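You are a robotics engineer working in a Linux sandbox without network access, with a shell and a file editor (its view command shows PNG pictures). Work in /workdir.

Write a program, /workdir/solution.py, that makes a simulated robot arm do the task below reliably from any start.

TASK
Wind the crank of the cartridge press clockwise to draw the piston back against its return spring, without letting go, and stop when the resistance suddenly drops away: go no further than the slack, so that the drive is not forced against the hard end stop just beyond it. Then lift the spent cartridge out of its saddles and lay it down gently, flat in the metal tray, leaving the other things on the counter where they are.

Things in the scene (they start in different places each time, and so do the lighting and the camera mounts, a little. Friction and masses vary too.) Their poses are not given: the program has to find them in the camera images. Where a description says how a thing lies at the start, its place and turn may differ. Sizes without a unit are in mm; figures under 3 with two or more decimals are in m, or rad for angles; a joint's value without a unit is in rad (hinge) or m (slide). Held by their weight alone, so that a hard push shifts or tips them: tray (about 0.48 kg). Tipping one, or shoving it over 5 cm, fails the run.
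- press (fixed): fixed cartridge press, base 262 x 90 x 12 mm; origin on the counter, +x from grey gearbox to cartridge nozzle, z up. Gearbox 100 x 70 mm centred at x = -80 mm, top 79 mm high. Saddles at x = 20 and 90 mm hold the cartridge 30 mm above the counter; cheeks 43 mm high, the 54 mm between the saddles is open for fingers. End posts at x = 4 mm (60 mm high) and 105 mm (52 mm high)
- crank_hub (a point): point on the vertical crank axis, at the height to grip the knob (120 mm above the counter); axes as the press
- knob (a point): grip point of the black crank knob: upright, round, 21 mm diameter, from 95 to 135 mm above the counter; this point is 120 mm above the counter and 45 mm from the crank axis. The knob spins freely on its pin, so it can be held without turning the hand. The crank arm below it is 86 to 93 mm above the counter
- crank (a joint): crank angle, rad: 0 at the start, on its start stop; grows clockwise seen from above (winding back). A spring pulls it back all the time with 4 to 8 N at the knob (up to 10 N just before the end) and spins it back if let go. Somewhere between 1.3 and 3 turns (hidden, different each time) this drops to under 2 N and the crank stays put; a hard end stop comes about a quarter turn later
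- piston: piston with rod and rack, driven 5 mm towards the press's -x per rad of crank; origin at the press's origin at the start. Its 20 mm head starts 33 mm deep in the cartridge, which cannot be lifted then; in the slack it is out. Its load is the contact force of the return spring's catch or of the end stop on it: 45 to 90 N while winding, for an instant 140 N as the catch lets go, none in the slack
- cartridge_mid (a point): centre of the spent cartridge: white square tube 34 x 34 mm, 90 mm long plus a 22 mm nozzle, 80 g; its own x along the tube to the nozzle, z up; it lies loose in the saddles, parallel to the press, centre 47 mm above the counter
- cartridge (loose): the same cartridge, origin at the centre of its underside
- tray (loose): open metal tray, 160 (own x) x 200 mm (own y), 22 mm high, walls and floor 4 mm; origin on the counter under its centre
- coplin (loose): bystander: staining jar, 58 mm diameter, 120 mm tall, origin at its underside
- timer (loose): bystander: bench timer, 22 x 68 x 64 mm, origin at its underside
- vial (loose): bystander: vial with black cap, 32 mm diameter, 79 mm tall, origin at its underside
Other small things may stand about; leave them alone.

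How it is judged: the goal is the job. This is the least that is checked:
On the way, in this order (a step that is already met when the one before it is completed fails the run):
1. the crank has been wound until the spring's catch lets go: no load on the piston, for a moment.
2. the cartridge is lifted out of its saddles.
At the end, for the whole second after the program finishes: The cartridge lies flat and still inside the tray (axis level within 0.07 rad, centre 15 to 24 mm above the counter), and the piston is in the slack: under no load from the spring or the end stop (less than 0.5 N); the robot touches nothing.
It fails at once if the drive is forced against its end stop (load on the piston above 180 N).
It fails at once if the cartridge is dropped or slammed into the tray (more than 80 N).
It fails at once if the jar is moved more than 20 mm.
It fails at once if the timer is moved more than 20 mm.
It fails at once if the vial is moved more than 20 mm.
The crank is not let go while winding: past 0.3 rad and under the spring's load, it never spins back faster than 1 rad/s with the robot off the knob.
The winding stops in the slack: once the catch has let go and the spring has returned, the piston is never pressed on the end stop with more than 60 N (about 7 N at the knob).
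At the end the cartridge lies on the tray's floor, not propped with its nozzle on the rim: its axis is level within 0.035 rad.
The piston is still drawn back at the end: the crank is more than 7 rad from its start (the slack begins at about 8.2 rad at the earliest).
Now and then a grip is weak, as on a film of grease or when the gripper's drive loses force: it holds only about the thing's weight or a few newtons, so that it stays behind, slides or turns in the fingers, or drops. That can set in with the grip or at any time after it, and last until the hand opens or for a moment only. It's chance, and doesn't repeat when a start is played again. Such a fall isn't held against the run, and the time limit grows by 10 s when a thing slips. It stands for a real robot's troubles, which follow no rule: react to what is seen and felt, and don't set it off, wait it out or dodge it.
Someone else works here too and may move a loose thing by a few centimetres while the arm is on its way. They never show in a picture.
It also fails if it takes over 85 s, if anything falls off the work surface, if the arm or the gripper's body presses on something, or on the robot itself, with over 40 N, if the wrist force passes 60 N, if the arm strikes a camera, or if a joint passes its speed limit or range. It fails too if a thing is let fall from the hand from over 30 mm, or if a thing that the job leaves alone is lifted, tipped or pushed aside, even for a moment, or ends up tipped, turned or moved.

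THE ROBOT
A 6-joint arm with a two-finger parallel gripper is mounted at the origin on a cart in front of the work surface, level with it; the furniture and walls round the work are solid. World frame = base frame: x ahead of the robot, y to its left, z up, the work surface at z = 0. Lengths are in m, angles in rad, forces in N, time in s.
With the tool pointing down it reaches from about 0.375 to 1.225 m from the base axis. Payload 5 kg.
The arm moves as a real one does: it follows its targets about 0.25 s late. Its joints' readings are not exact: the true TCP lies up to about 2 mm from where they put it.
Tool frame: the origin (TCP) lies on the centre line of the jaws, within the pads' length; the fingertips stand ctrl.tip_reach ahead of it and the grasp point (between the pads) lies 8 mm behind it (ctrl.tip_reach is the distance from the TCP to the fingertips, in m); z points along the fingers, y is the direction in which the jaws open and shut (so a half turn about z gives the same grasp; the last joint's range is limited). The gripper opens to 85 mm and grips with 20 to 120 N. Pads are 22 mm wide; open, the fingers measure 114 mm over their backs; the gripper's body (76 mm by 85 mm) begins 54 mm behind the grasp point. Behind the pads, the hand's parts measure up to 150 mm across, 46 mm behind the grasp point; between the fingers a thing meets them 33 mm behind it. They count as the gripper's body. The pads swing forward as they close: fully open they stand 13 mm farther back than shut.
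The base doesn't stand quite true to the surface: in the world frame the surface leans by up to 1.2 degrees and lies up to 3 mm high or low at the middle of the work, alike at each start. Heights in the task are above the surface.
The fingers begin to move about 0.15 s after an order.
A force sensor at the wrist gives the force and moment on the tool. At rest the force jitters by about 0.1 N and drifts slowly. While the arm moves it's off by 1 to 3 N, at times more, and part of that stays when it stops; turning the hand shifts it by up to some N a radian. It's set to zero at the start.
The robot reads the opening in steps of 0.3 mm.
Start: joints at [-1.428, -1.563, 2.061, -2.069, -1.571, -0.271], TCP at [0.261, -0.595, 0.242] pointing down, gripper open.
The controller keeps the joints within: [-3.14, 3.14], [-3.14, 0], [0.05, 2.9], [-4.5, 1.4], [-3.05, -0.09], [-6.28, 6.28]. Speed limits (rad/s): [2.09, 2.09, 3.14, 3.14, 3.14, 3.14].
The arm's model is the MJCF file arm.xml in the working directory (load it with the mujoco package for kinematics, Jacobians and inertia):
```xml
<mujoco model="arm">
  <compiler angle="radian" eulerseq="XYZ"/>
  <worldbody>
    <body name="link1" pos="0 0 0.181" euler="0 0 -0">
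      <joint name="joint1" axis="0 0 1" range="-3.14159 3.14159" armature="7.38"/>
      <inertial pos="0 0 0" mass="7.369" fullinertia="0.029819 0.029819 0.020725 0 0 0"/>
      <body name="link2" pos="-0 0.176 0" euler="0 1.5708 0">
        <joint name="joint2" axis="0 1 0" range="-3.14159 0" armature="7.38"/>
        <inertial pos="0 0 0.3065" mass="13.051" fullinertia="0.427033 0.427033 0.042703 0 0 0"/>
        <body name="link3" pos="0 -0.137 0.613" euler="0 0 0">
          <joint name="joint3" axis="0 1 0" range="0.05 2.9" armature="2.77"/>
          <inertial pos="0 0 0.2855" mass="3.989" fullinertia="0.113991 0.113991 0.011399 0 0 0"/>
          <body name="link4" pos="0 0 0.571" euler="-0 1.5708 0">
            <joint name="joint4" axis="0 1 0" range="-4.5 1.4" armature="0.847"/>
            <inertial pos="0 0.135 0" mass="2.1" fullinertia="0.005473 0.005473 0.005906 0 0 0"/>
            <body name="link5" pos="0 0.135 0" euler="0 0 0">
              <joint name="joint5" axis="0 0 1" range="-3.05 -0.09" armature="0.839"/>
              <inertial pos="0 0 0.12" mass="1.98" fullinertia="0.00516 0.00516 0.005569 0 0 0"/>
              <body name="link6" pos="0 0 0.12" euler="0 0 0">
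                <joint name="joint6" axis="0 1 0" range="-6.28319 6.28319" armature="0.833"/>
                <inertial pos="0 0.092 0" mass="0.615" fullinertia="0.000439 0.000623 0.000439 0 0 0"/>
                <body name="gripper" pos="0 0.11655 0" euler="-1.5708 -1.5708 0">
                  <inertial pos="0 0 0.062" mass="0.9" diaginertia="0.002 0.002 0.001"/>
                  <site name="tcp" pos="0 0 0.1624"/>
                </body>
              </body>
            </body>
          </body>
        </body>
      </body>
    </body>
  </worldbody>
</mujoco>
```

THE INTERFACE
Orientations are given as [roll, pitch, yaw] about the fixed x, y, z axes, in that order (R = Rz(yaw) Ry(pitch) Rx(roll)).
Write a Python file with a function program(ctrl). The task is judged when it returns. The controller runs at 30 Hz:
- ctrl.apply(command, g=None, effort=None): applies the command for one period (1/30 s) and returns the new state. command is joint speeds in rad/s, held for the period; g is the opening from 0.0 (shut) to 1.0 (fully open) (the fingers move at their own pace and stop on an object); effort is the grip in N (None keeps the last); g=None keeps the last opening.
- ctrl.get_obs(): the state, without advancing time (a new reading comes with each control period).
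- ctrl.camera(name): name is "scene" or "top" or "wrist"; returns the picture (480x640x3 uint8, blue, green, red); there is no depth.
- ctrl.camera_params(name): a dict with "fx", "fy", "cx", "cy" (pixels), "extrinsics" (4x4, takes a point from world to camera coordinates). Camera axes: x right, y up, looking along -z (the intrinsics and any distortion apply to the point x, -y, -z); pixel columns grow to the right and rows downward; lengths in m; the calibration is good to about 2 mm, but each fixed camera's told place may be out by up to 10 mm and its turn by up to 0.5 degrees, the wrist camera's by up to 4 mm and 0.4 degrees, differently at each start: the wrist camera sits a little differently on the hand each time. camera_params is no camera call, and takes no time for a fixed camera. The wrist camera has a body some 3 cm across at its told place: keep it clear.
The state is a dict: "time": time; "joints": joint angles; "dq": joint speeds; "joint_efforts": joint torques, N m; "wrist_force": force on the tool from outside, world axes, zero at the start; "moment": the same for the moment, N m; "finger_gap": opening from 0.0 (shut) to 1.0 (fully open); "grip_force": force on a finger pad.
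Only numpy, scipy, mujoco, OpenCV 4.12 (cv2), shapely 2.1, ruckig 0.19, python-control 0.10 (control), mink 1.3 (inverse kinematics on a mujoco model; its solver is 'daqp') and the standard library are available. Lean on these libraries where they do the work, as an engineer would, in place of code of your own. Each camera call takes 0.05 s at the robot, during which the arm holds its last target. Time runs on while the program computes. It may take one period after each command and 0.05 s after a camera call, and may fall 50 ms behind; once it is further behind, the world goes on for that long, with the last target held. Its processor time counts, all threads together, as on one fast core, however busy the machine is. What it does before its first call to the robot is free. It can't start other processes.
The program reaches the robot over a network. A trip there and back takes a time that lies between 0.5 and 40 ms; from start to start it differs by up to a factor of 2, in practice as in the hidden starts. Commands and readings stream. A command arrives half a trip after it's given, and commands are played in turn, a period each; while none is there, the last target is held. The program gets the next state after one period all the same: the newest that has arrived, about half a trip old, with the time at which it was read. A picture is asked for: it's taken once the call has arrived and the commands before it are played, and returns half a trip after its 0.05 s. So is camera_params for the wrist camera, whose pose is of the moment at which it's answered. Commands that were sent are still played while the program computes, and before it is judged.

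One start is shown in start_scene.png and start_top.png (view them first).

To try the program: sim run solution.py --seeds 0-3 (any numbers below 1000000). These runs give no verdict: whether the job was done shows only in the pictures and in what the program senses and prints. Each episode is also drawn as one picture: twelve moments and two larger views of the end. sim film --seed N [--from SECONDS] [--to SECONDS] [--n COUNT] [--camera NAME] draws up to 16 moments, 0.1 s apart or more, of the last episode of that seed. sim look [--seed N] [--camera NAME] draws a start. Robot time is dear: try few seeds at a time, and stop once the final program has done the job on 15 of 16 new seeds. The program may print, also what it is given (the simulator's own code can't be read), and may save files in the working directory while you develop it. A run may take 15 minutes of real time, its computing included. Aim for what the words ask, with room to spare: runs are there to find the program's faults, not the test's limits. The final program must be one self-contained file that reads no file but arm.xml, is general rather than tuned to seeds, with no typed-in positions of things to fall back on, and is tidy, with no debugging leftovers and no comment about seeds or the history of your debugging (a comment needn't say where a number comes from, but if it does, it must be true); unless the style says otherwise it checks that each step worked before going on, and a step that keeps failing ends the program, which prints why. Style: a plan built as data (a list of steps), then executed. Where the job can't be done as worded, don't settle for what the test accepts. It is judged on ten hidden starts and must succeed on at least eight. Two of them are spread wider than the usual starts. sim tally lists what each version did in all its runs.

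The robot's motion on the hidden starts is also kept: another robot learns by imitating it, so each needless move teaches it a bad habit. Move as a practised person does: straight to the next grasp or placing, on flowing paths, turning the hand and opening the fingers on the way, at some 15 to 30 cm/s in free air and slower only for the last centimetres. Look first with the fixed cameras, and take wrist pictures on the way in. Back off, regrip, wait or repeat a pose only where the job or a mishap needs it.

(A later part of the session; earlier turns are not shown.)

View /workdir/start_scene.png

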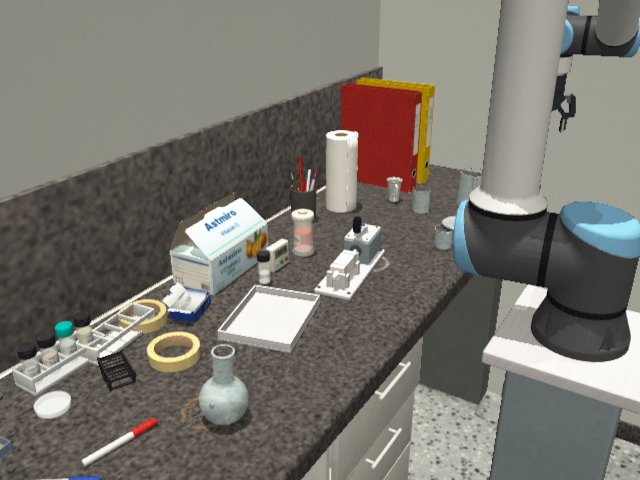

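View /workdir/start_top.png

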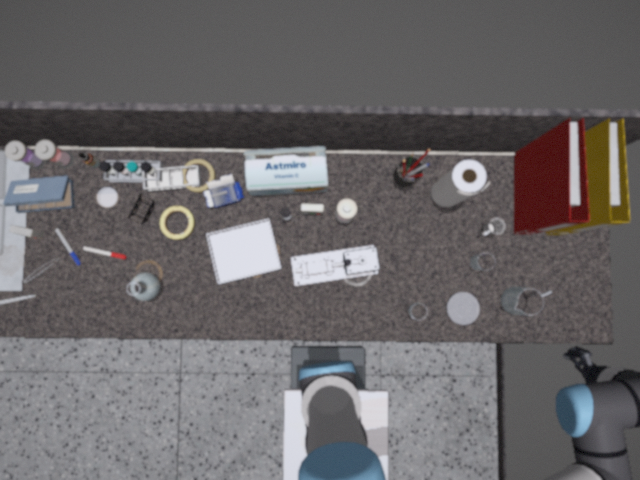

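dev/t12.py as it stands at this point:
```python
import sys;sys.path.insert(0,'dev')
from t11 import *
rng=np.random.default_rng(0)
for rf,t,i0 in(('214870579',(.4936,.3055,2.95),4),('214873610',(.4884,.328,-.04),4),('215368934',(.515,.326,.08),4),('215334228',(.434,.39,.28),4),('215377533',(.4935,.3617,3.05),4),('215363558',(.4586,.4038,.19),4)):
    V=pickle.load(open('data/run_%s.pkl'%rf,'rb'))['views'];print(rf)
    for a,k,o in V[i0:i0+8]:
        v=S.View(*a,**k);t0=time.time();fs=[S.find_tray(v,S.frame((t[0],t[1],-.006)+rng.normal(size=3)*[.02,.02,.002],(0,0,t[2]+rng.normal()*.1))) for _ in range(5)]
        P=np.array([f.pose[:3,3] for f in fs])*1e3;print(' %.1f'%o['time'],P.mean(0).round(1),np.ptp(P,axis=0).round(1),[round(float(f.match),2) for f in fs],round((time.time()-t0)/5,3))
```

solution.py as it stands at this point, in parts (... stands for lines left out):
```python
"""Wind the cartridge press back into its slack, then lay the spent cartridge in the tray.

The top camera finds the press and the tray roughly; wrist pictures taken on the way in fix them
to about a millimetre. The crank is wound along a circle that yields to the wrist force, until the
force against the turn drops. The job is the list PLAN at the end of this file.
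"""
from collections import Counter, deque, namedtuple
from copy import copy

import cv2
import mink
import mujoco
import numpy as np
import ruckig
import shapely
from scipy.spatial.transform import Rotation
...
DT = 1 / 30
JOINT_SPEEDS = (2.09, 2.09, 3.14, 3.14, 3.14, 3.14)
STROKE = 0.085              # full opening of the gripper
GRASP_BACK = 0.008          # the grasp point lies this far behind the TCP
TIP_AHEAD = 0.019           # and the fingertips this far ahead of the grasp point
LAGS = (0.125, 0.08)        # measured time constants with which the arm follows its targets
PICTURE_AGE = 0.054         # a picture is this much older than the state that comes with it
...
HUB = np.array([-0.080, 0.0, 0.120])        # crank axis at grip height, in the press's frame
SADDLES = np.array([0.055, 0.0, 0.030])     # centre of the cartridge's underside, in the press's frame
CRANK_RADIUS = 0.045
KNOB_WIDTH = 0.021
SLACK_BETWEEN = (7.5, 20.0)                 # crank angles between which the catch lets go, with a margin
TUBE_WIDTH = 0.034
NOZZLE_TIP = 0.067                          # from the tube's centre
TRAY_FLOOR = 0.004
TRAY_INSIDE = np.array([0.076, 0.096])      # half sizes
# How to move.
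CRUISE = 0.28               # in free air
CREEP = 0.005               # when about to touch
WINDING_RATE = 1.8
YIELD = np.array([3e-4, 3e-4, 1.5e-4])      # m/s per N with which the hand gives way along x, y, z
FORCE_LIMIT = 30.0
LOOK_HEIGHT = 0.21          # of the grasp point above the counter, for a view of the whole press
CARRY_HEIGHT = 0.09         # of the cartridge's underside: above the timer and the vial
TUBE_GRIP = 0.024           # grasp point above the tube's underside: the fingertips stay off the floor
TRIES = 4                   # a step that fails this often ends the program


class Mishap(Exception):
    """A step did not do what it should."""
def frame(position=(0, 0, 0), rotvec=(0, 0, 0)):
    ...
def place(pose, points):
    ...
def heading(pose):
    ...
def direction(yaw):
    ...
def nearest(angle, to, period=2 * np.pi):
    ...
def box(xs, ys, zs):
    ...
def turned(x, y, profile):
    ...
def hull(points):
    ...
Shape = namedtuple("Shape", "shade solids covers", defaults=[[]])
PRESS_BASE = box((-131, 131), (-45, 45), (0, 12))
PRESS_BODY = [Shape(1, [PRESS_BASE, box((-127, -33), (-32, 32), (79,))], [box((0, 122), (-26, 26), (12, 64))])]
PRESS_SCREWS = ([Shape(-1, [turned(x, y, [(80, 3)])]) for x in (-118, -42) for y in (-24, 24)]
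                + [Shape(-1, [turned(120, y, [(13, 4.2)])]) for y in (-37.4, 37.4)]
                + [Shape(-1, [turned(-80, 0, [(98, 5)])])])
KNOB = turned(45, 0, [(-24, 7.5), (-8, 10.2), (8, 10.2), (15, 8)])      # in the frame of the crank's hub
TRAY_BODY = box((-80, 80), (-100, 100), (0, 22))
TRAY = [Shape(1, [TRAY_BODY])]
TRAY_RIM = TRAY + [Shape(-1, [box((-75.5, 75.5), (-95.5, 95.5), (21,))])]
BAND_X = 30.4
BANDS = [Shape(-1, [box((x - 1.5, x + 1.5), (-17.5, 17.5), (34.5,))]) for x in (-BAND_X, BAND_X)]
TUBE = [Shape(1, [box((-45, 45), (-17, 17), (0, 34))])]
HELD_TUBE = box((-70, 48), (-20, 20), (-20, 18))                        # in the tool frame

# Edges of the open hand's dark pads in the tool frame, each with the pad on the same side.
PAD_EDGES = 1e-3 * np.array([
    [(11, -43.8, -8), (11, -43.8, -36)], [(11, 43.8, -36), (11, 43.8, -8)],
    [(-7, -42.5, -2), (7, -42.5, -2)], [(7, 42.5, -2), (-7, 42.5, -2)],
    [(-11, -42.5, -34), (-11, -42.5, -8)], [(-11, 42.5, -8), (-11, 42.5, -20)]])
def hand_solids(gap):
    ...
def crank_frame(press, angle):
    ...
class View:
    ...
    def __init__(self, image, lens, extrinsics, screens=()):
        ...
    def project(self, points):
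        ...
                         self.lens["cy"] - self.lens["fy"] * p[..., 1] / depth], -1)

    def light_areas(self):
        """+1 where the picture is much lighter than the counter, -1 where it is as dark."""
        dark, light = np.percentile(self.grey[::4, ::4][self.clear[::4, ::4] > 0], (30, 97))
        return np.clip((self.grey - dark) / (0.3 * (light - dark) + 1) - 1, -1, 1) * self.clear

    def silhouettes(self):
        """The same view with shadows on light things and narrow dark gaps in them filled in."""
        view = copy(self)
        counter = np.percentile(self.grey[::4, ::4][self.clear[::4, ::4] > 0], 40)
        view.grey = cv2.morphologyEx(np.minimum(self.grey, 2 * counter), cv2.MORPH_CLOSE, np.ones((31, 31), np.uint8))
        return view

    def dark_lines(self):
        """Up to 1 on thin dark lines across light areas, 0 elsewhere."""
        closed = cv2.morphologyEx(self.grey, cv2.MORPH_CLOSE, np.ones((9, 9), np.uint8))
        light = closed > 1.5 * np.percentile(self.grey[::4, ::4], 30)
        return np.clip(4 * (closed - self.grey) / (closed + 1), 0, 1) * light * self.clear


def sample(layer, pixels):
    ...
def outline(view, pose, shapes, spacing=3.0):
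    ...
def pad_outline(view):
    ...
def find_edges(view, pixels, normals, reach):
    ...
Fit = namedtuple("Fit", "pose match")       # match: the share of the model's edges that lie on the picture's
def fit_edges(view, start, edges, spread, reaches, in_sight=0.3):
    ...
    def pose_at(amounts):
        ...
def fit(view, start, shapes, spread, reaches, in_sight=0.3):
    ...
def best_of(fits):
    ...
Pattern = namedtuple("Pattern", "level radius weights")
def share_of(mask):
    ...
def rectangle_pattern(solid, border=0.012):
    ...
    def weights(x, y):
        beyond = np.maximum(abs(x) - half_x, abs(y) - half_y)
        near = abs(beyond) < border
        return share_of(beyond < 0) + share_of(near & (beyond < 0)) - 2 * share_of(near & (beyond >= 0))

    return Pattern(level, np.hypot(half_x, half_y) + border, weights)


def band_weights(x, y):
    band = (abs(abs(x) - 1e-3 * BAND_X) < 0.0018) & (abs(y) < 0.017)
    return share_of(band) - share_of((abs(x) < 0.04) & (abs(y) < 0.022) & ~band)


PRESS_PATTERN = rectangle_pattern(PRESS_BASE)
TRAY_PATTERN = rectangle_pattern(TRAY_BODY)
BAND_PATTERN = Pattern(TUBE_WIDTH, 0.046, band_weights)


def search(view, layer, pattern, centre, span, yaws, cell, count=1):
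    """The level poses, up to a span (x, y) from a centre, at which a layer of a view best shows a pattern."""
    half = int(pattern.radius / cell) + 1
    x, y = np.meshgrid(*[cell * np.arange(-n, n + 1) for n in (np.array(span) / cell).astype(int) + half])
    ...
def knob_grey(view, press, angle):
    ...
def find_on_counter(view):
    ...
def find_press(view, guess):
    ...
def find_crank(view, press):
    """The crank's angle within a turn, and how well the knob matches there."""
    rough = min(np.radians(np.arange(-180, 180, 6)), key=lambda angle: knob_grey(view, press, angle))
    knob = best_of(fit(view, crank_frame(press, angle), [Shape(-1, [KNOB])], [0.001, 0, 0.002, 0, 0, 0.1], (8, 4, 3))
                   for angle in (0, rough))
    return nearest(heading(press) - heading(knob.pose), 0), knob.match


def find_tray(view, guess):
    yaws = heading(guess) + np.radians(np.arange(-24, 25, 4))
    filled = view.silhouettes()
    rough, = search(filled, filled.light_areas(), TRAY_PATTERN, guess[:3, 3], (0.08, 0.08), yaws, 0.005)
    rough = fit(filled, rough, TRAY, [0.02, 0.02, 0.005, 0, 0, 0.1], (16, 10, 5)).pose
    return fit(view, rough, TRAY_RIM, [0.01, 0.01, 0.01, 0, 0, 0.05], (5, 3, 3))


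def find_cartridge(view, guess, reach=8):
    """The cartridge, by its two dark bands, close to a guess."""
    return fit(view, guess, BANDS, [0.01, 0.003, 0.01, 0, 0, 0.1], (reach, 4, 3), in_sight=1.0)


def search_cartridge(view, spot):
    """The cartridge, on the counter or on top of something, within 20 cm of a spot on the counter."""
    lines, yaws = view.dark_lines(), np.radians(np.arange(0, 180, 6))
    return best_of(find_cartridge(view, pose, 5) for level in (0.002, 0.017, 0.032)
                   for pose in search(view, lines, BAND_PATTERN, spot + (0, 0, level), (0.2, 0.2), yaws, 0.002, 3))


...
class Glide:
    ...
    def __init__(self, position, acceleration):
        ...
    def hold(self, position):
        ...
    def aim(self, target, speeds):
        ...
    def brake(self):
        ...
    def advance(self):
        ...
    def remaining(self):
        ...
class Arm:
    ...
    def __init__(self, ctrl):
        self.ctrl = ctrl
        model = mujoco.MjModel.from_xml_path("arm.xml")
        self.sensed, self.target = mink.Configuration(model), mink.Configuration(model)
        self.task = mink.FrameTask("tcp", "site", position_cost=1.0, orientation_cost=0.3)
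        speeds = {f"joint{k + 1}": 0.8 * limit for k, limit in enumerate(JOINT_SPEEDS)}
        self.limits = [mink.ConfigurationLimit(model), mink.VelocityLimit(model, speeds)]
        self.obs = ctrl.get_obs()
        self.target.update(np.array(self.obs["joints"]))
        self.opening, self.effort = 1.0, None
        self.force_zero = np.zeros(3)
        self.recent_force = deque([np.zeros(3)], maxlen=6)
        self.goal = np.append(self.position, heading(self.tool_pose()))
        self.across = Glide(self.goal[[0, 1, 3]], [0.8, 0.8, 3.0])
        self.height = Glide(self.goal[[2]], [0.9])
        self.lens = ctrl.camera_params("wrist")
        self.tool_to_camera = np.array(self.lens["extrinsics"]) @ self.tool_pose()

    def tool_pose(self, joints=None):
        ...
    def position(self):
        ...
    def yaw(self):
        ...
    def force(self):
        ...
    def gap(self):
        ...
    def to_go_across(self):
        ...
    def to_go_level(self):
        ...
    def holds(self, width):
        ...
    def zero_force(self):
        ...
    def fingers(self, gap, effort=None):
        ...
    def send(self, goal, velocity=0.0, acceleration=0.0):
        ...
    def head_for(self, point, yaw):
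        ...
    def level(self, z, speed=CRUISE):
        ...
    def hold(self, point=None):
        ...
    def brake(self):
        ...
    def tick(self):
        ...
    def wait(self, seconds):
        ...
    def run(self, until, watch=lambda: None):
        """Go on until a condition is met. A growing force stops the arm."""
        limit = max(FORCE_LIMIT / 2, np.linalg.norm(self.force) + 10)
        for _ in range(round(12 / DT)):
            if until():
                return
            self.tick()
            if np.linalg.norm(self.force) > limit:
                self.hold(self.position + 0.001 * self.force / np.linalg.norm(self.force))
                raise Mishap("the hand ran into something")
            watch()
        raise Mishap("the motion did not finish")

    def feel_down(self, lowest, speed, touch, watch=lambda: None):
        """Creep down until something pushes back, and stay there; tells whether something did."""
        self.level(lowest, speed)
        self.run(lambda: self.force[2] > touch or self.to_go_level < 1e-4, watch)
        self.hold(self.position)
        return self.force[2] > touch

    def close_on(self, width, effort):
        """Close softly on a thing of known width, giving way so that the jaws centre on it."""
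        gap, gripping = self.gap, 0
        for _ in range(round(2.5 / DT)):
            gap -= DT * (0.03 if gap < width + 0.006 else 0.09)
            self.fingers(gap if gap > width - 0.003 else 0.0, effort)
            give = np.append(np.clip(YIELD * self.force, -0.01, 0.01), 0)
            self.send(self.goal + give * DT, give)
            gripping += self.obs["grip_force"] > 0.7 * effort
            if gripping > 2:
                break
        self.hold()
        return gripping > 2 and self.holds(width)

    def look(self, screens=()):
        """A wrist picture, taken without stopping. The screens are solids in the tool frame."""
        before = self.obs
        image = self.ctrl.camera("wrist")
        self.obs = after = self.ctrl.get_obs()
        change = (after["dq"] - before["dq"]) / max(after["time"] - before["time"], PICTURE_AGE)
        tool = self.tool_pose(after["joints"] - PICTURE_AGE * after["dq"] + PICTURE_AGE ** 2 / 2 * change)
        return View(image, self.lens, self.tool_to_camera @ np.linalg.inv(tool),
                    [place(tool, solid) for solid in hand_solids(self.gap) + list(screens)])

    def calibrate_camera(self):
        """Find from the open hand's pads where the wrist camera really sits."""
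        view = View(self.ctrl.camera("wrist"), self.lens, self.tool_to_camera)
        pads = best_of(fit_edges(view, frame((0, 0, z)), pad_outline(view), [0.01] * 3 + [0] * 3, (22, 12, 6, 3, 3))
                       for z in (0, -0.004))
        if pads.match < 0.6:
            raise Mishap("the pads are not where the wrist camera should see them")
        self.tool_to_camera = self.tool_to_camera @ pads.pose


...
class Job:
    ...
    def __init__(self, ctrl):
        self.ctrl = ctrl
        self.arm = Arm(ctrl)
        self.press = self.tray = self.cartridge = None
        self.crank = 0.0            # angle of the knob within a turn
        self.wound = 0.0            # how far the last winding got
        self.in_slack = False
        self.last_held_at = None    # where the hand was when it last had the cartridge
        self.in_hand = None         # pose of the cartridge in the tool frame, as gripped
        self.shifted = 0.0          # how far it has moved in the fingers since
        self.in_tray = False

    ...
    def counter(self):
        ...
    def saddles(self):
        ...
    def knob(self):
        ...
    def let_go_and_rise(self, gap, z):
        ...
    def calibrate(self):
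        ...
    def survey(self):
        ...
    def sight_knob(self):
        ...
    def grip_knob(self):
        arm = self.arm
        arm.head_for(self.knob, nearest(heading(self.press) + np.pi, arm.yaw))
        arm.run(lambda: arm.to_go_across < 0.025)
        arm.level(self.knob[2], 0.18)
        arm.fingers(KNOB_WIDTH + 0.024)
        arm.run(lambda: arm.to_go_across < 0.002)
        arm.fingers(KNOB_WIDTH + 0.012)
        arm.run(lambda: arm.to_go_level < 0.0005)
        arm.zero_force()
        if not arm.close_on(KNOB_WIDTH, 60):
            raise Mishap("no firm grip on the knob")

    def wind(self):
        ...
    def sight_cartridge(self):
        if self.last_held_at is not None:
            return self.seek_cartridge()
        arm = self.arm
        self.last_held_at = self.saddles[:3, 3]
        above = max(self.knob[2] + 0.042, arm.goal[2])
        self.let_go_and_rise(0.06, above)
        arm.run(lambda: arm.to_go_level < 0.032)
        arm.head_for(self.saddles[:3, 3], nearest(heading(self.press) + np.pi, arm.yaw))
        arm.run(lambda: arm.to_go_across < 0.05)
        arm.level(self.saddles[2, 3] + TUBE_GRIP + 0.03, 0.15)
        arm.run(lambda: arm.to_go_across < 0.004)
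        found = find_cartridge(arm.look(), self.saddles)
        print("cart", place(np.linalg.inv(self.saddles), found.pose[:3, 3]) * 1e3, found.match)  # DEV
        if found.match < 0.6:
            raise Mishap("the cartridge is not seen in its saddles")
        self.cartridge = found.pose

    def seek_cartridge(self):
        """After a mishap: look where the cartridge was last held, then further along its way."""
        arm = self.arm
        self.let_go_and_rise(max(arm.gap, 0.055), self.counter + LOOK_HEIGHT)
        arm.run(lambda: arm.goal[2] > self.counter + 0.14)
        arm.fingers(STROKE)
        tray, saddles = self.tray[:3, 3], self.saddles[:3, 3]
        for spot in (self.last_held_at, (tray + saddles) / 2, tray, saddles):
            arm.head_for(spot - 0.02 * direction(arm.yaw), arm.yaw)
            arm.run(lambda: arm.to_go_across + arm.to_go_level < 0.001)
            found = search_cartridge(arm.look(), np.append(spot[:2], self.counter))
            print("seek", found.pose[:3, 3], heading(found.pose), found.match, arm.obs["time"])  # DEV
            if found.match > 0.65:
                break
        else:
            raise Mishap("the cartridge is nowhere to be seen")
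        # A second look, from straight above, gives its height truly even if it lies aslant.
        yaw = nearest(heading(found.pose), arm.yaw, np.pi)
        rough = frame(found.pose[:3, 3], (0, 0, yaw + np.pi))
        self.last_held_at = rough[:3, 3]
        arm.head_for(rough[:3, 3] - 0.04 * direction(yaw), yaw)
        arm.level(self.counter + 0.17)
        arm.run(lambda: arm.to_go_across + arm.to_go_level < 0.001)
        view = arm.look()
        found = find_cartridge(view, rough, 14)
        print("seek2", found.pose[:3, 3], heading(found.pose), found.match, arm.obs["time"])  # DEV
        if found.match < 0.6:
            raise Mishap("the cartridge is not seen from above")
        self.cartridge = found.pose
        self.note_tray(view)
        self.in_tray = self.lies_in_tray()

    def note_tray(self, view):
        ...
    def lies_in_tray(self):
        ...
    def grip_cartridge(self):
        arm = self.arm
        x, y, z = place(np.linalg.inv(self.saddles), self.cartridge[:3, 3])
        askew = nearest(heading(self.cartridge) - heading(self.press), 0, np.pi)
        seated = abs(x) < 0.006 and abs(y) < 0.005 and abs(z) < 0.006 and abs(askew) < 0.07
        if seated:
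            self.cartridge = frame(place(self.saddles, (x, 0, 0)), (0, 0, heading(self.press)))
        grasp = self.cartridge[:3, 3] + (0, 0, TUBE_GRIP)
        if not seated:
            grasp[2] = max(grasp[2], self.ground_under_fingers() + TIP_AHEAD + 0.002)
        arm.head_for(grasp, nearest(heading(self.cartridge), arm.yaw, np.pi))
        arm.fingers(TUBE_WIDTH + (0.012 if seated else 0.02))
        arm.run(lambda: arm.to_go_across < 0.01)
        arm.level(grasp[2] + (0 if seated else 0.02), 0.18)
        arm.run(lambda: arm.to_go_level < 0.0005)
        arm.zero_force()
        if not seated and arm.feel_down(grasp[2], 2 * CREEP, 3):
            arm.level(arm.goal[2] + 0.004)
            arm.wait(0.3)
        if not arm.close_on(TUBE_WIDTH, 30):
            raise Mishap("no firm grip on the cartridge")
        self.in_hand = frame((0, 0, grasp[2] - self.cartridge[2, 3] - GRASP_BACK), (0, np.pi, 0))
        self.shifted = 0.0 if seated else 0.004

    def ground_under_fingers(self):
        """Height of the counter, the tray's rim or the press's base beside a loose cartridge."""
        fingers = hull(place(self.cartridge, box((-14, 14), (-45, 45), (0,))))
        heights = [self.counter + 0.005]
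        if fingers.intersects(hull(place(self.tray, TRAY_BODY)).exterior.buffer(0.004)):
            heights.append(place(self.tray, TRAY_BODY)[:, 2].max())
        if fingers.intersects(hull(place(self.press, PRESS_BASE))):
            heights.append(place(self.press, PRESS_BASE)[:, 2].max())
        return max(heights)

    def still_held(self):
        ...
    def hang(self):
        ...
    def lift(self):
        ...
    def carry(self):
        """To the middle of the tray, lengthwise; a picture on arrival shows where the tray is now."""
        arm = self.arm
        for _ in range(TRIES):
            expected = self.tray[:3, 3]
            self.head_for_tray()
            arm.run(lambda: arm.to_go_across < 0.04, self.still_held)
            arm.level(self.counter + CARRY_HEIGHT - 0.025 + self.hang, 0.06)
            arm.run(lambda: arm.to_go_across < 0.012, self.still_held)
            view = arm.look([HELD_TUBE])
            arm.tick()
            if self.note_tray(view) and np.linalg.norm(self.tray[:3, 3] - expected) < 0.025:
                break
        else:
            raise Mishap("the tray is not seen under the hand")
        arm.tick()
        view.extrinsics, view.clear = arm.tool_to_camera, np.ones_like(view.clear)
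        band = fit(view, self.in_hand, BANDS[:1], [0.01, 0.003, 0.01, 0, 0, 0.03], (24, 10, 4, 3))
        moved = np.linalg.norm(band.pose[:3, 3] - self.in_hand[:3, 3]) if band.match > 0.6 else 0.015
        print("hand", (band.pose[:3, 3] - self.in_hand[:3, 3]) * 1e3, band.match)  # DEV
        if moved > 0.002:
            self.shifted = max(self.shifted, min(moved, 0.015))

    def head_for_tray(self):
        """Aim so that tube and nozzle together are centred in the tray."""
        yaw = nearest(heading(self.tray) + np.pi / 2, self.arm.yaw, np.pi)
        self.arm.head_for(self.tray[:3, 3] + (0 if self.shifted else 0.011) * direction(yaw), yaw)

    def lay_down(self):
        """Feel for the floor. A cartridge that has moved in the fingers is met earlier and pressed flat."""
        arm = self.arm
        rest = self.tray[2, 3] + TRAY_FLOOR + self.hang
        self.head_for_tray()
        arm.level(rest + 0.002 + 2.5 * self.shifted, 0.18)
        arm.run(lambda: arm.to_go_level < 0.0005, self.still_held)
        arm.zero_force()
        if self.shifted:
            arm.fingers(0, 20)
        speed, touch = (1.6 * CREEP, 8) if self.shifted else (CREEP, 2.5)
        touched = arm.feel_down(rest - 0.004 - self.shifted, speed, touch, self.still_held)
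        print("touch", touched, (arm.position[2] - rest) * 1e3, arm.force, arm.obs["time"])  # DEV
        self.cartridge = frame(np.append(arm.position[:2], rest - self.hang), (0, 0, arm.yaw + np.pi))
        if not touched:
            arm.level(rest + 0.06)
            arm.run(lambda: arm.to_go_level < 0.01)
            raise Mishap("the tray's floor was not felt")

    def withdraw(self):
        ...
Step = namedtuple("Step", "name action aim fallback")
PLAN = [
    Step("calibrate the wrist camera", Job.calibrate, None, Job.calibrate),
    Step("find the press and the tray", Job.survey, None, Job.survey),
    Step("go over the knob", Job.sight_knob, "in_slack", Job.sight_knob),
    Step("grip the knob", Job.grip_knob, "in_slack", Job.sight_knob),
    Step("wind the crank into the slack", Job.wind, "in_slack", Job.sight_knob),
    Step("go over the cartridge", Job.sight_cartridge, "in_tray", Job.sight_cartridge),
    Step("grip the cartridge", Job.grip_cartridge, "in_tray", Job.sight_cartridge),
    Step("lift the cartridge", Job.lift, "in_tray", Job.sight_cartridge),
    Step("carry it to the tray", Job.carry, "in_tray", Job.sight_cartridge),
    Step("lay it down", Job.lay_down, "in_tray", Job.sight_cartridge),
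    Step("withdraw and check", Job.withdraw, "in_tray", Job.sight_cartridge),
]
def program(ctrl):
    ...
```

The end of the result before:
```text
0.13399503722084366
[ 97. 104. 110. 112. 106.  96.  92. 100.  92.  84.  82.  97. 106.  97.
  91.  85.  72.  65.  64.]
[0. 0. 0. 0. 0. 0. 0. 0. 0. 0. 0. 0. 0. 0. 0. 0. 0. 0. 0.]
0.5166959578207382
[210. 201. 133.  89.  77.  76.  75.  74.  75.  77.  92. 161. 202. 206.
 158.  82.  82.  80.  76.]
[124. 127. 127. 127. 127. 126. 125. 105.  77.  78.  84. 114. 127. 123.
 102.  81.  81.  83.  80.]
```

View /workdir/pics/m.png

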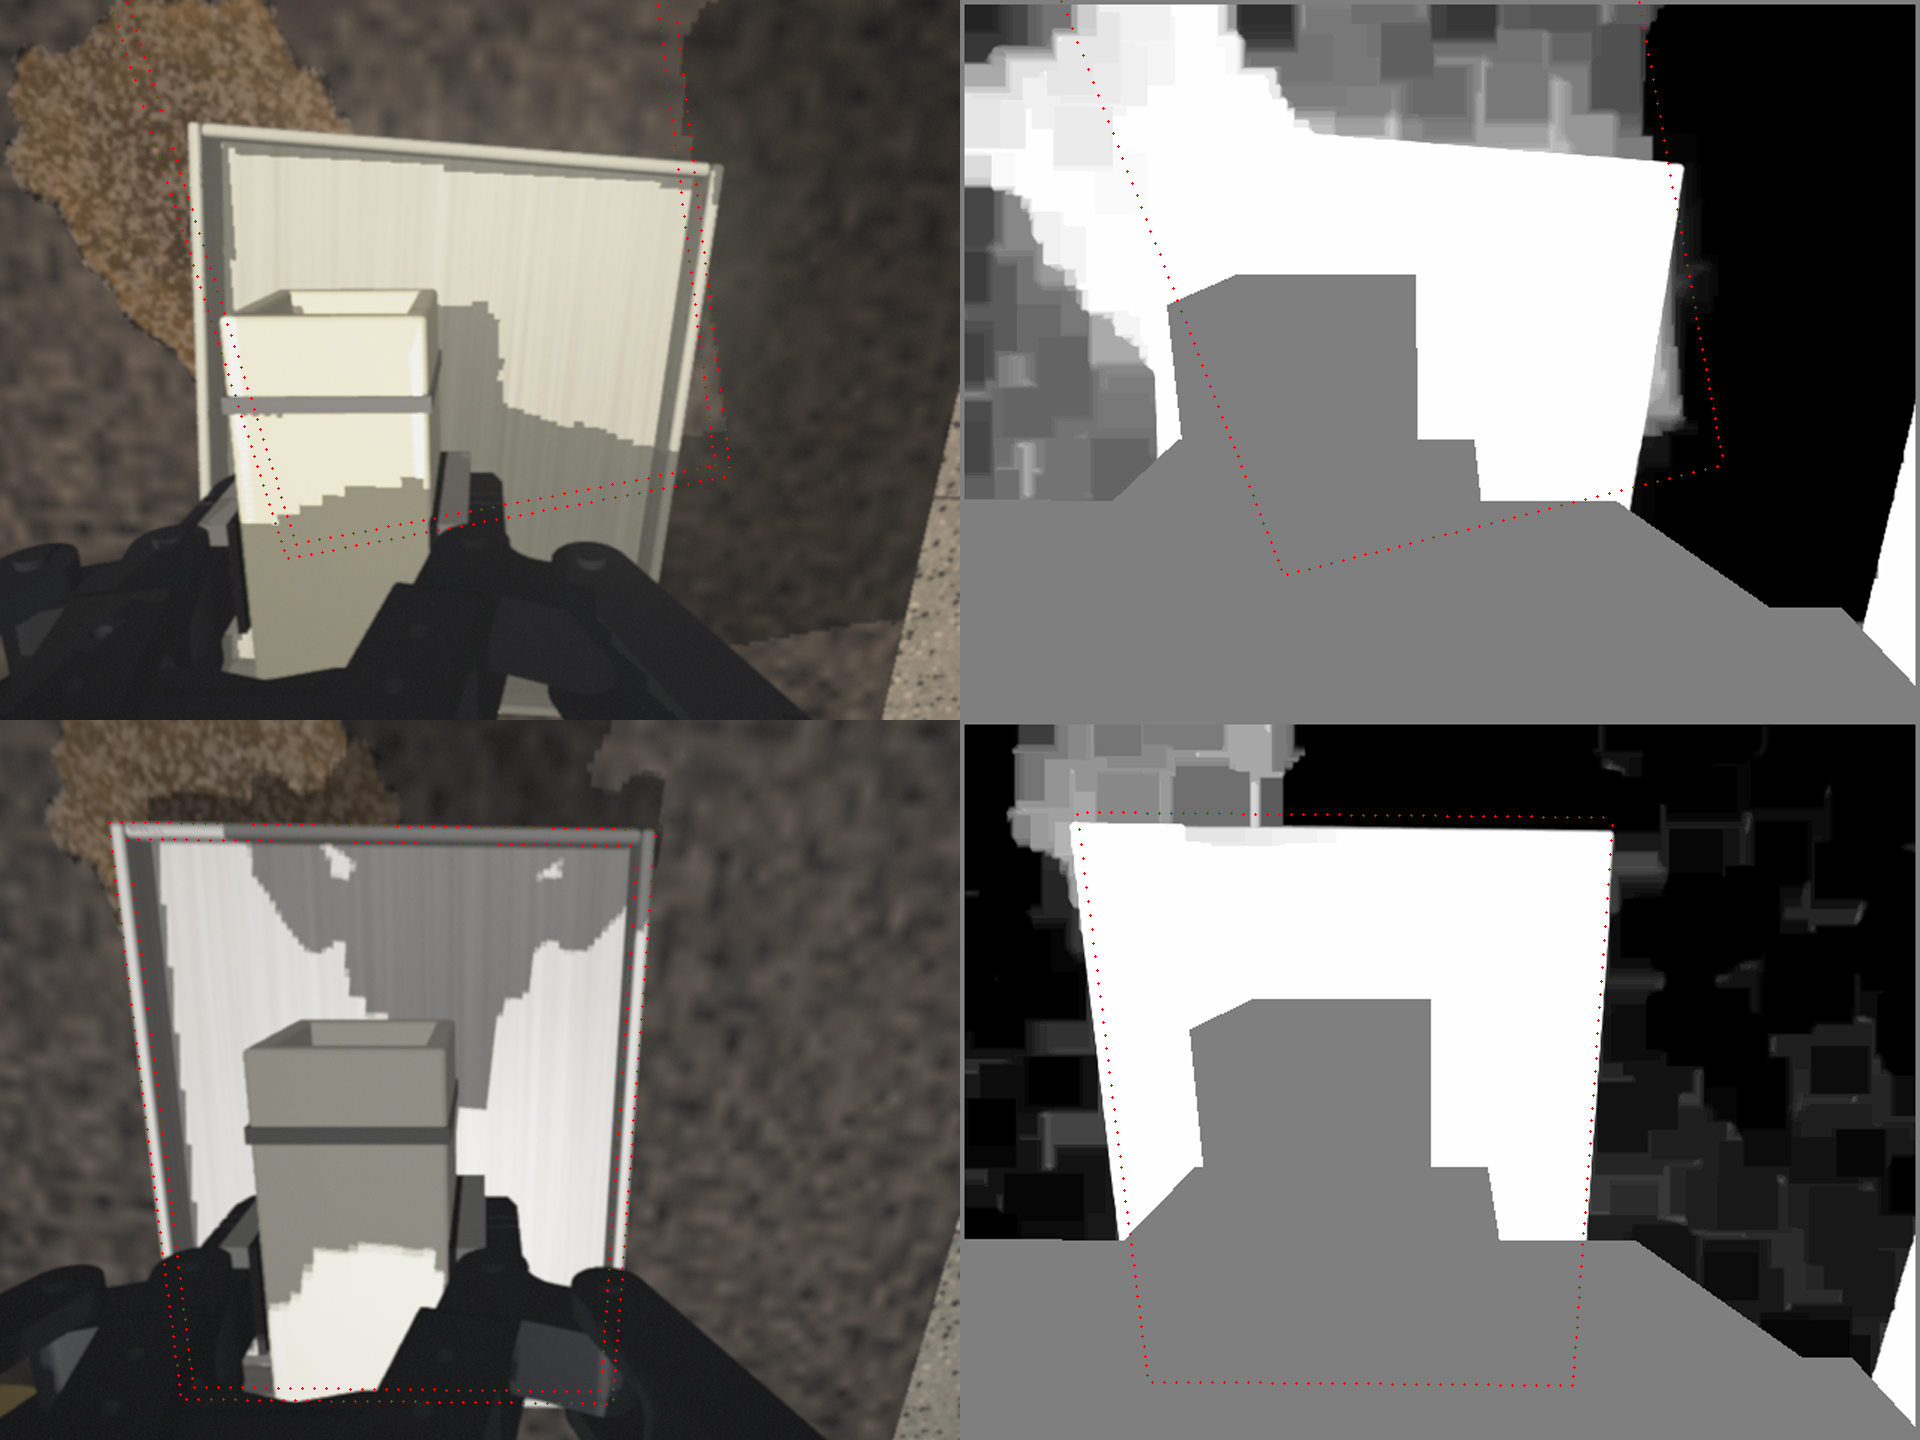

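```bash
cd /workdir; python - <<'E'
s=open('solution.py').read()
def rep(a,b,n=1):
    global s
    assert s.count(a)>=1,a
    s=s.replace(a,b)
def between(a,b,new):
    global s
    i=s.index(a);j=s.index(b,i);s=s[:i]+new+s[j:]
rep("from copy import copy\n","")
rep("(-75.5, 75.5), (-95.5, 95.5)","(-76.5, 76.5), (-96.5, 96.5)")
between("    def silhouettes","    def dark_lines",'''    def light_lines(self):
        """Up to 1 on thin light lines, 0 elsewhere."""
        opened = cv2.morphologyEx(self.grey, cv2.MORPH_OPEN, np.ones((13, 13), np.uint8))
        return np.clip(2.5 * (self.grey - opened) / (self.grey + 10), 0, 1) * self.clear

''')
rep('''def band_weights(x, y):''','''def rim_weights(x, y):
    off_rim = abs(np.maximum(abs(x) - 0.078, abs(y) - 0.098))
    return share_of(off_rim < 0.0025) - share_of((off_rim >= 0.0025) & (off_rim < 0.008))


def band_weights(x, y):''')
rep("BAND_PATTERN =","RIM_PATTERN = Pattern(0.022, 0.125, rim_weights)\nBAND_PATTERN =")
between("def find_tray","def find_cartridge",'''def find_tray(view, guess):
    """The tray, which may have been moved: first as a light area, then by its rim."""
    yaws = heading(guess) + np.radians(np.arange(-25, 26, 5))
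    rough, = search(view, view.light_areas(), TRAY_PATTERN, guess[:3, 3], (0.08, 0.08), yaws, 0.006)
    yaws = heading(rough) + np.radians(np.arange(-10, 11, 2))
    rough, = search(view, view.light_lines(), RIM_PATTERN, rough[:3, 3], (0.026, 0.026), yaws, 0.002)
    return fit(view, rough, TRAY_RIM, [0.02, 0.02, 0.01, 0, 0, 0.1], (7, 5, 3, 3))


def find_held_band(view, guess):
    """The cartridge in the tool frame, by the band that shows beside the fingers."""
    return fit(view, guess, BANDS[:1], [0.01, 0.003, 0.01, 0, 0, 0.03], (24, 10, 4, 3), in_sight=1.0)


''')
between("    def look(self","    def calibrate_camera",'''    def look(self, screens=()):
        """A wrist picture, taken without stopping. The screens are solids in the tool frame."""
        before = self.obs
        self.picture = self.ctrl.camera("wrist")
        self.obs = after = self.ctrl.get_obs()
        change = (after["dq"] - before["dq"]) / max(after["time"] - before["time"], PICTURE_AGE)
        tool = self.tool_pose(after["joints"] - PICTURE_AGE * after["dq"] + PICTURE_AGE ** 2 / 2 * change)
        return View(self.picture, self.lens, self.tool_to_camera @ np.linalg.inv(tool),
                    [place(tool, solid) for solid in hand_solids(self.gap) + list(screens)])

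    def hand_view(self):
        """The last wrist picture, as a view of the tool frame."""
        return View(self.picture, self.lens, self.tool_to_camera)

''')
rep('''        view = View(self.ctrl.camera("wrist"), self.lens, self.tool_to_camera)
''','''        self.look()
        view = self.hand_view()
''')
rep('''        self.lens = ctrl.camera_params("wrist")
''','''        self.lens, self.picture = ctrl.camera_params("wrist"), None
''')
rep("        limit = max(FORCE_LIMIT / 2, np.linalg.norm(self.force) + 10)\n","        limit = max(FORCE_LIMIT, np.linalg.norm(self.force) + 10)\n")
between("    def close_on","    def look(self",'''    def close_on(self, width, effort):
        """Close softly on a thing of known width, giving way so that the jaws centre on it."""
        gap, gripping = self.gap, 0
        while gripping < 3 and gap > width - 0.03:
            gap -= DT * (0.03 if gap < width + 0.006 else 0.09)
            self.fingers(gap if gap > width - 0.003 else 0.0, effort)
            give = np.append(np.clip(YIELD * self.force, -0.01, 0.01), 0)
            self.send(self.goal + give * DT, give)
            gripping += self.obs["grip_force"] > 0.7 * effort
        self.hold()
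        return gripping == 3

    def grip(self, width, effort):
        """Take a firm grip. If the thing is there but the grip is weak, open a little and close again."""
        for _ in range(TRIES):
            firm = self.close_on(width, effort)
            if not self.holds(width):
                raise Mishap("the fingers did not close on it")
            if firm:
                return
            self.fingers(width + 0.01)
            self.run(lambda: self.gap > width + 0.008)
        raise Mishap("the grip stays weak")

''')
rep('''        if not arm.close_on(KNOB_WIDTH, 60):
            raise Mishap("no firm grip on the knob")
''','''        arm.grip(KNOB_WIDTH, 60)
''')
between("        if not arm.close_on(TUBE_WIDTH","    def ground_under",'''        arm.grip(TUBE_WIDTH, 30)
        self.hang = arm.position[2] - self.cartridge[2, 3]
        self.play = 0.0 if seated else 0.008
        arm.look()
        self.in_hand = find_held_band(arm.hand_view(), frame((0, 0, self.hang - GRASP_BACK), (0, np.pi, 0))).pose
        print("gripped", self.hang, self.in_hand[:3, 3] * 1e3, arm.force, arm.obs["time"])  # DEV

''')
between("    @property\n    def hang","    def lift","")
between("        view.extrinsics, view.clear","    def head_for_tray",'''        band = find_held_band(arm.hand_view(), self.in_hand)
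        moved = np.linalg.norm(band.pose[:3, 3] - self.in_hand[:3, 3]) if band.match > 0.6 else np.inf
        print("hand", (band.pose[:3, 3] - self.in_hand[:3, 3]) * 1e3, band.match)  # DEV
        if moved > 0.0012:
            self.play = max(self.play, min(2.5 * moved, 0.03))

''')
rep("(0 if self.shifted else 0.011) * direction(yaw)","(0 if self.play else 0.011) * direction(yaw)")
rep('"""Aim so that tube and nozzle together are centred in the tray."""','"""Aim to centre tube and nozzle together, or the tube alone if its place in the hand is in doubt."""')
rep("rest + 0.002 + 2.5 * self.shifted","rest + 0.002 + self.play")
rep('''        if self.shifted:
            arm.fingers(0, 20)
''','')
rep("(1.6 * CREEP, 8) if self.shifted else","(1.6 * CREEP, 6) if self.play else")
rep("rest - 0.004 - self.shifted","rest - 0.005 - self.play")
rep('''        self.shifted = 0.0          # how far it has moved in the fingers since
''','''        self.hang = 0.0             # how far its underside is below the grasp point
        self.play = 0.0             # by how much that may be out
''')
between("        self.let_go_and_rise(max(arm.gap","        self.cartridge = found.pose\n        self.note_tray(view)\n        self.in_tray = self.lies",'''        self.let_go_and_rise(max(arm.gap, 0.055), self.counter + SEEK_HEIGHT)
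        arm.run(lambda: arm.goal[2] > self.counter + 0.14)
        arm.fingers(STROKE)

        def look_at(spot, yaw):
            arm.head_for(spot - 0.02 * direction(yaw), yaw)
            arm.run(lambda: arm.to_go_across + arm.to_go_level < 0.001)
            view = arm.look()
            return view, search_cartridge(view, np.append(spot[:2], self.counter))

        tray, saddles = self.tray[:3, 3], self.saddles[:3, 3]
        for spot in (self.last_held_at, tray, (tray + saddles) / 2, saddles):
            view, found = look_at(spot, arm.yaw)
            print("seek", found.pose[:3, 3], heading(found.pose), found.match, arm.obs["time"])  # DEV
            if found.match > 0.65:
                break
        else:
            raise Mishap("the cartridge is nowhere to be seen")
        self.last_held_at = found.pose[:3, 3]
        if np.linalg.norm((found.pose[:3, 3] - spot)[:2]) > 0.02:      # seen from the side, it is not placed truly
            view, found = look_at(found.pose[:3, 3], nearest(heading(found.pose), arm.yaw, np.pi))
            print("seek2", found.pose[:3, 3], heading(found.pose), found.match, arm.obs["time"])  # DEV
            if found.match < 0.65:
                raise Mishap("the cartridge is not seen from above")
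''')
rep("CARRY_HEIGHT =","SEEK_HEIGHT = 0.18          # and when looking for a lost cartridge\nCARRY_HEIGHT =")
rep('''TUBE = [Shape(1, [box((-45, 45), (-17, 17), (0, 34))])]\n''','')
open('solution.py','w').write(s)
E
python dev/t12.py
```

```text
214870579
 15.7 [493.5 305.5  -0.9] [0. 0. 0.] [0.87, 0.88, 0.89, 0.89, 0.87] 0.037
 18.4 [499.5 299.5  -5.6] [ 5.1  2.3 11.7] [0.75, 0.74, 0.74, 0.94, 0.94] 0.033
214873610
 18.9 [490.4 327.6  -5.9] [ 5.1  0.8 12. ] [0.99, 0.99, 0.99, 0.85, 0.85] 0.031
 21.6 [490.8 324.2   0.6] [0. 0. 0.] [0.99, 0.99, 0.99, 0.99, 0.99] 0.032
215368934
 15.9 [517.3 329.5  -4.4] [5.1 0.6 9.6] [0.96, 0.96, 0.83, 0.96, 0.83] 0.03
 16.0 [516.4 329.   -2.4] [5.2 1.  9.2] [0.93, 0.8, 0.93, 0.93, 0.93] 0.026
 18.9 [514.8 327.9  -7. ] [ 3.8  2.5 17.2] [0.98, 0.72, 0.98, 0.98, 0.72] 0.028
 19.8 [517.2 331.4  -3.2] [2.6 5.1 9.3] [0.96, 0.62, 0.96, 0.95, 0.62] 0.025
 20.4 [516.8 331.   -2.4] [ 3.8  5.1 10. ] [1.0, 1.0, 1.0, 1.0, 0.71] 0.026
 25.3 [520.5 328.4  -7.1] [5.3 1.1 9.8] [0.94, 0.83, 0.83, 0.83, 0.83] 0.027
 27.8 [516.7 330.2  -1.4] [2.6 5.1 9.4] [0.62, 0.96, 0.96, 0.96, 0.96] 0.026
 28.4 [517.6 332.   -4.4] [ 3.8  5.1 10.1] [1.0, 1.0, 1.0, 0.69, 0.69] 0.026
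215334228
 19.0 [438.3 388.2  -6. ] [ 5.1  7.9 11.6] [0.51, 0.35, 0.5, 0.51, 0.5] 0.026
 22.7 [435.7 395.9  -6.3] [1.8 5.6 9.8] [0.61, 0.61, 0.98, 0.61, 0.61] 0.027
 23.4 [436.4 397.5  -8.8] [ 3.1  7.4 13. ] [0.93, 0.64, 0.65, 0.65, 0.65] 0.027
215377533
 15.9 [493.  362.7  -1.9] [2.1 0.2 6.7] [0.97, 0.97, 0.97, 0.97, 0.78] 0.026
 18.5 [493.3 363.5  -0.8] [0. 0. 0.] [0.97, 0.96, 0.96, 0.96, 0.96] 0.027
 19.4 [493.6 364.   -0.2] [0. 0. 0.] [1.0, 1.0, 1.0, 1.0, 1.0] 0.028
 20.0 [493.7 364.1   0.1] [0. 0. 0.] [0.99, 0.99, 0.99, 0.99, 0.99] 0.027
 24.8 [492.4 363.1  -3.7] [2.3 1.  7.3] [0.72, 0.72, 0.95, 0.95, 0.95] 0.027
 27.3 [494.4 363.2  -2.8] [ 4.9  1.8 10.5] [0.83, 0.96, 0.95, 0.95, 0.95] 0.027
 28.1 [493.8 364.    0.1] [0. 0. 0.] [1.0, 1.0, 1.0, 1.0, 0.99] 0.027
 28.8 [493.7 364.2   0.2] [0. 0. 0.] [0.99, 0.99, 0.99, 0.99, 0.99] 0.027
215363558
 18.9 [451.4 402.7  -7.4] [ 4.1  1.7 14.6] [0.79, 0.99, 0.94, 1.0, 0.94] 0.029
 21.9 [455.1 403.8  -4.6] [ 5.2  0.8 11.9] [0.99, 0.99, 0.84, 0.99, 0.84] 0.032
 22.7 [454.  404.   -2.3] [ 4.8  1.7 14.4] [0.68, 1.0, 1.0, 1.0, 1.0] 0.028
 23.3 [453.5 406.   -2. ] [ 3.3  6.7 12.9] [1.0, 1.0, 0.99, 1.0, 0.73] 0.029
 28.0 [453.4 403.1  -3.9] [10.   3.6 13.9] [0.97, 0.85, 0.98, 0.86, 0.98] 0.029
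 30.3 [453.  404.2   0.2] [0. 0. 0.] [1.0, 0.99, 1.0, 1.0, 0.99] 0.031
 31.1 [453.9 404.   -2.5] [ 4.8  1.7 13. ] [1.0, 1.0, 0.66, 1.0, 1.0] 0.028
 31.8 [453.5 405.9  -2. ] [ 3.5  6.  11.8] [1.0, 1.0, 1.0, 0.82, 1.0] 0.03
```

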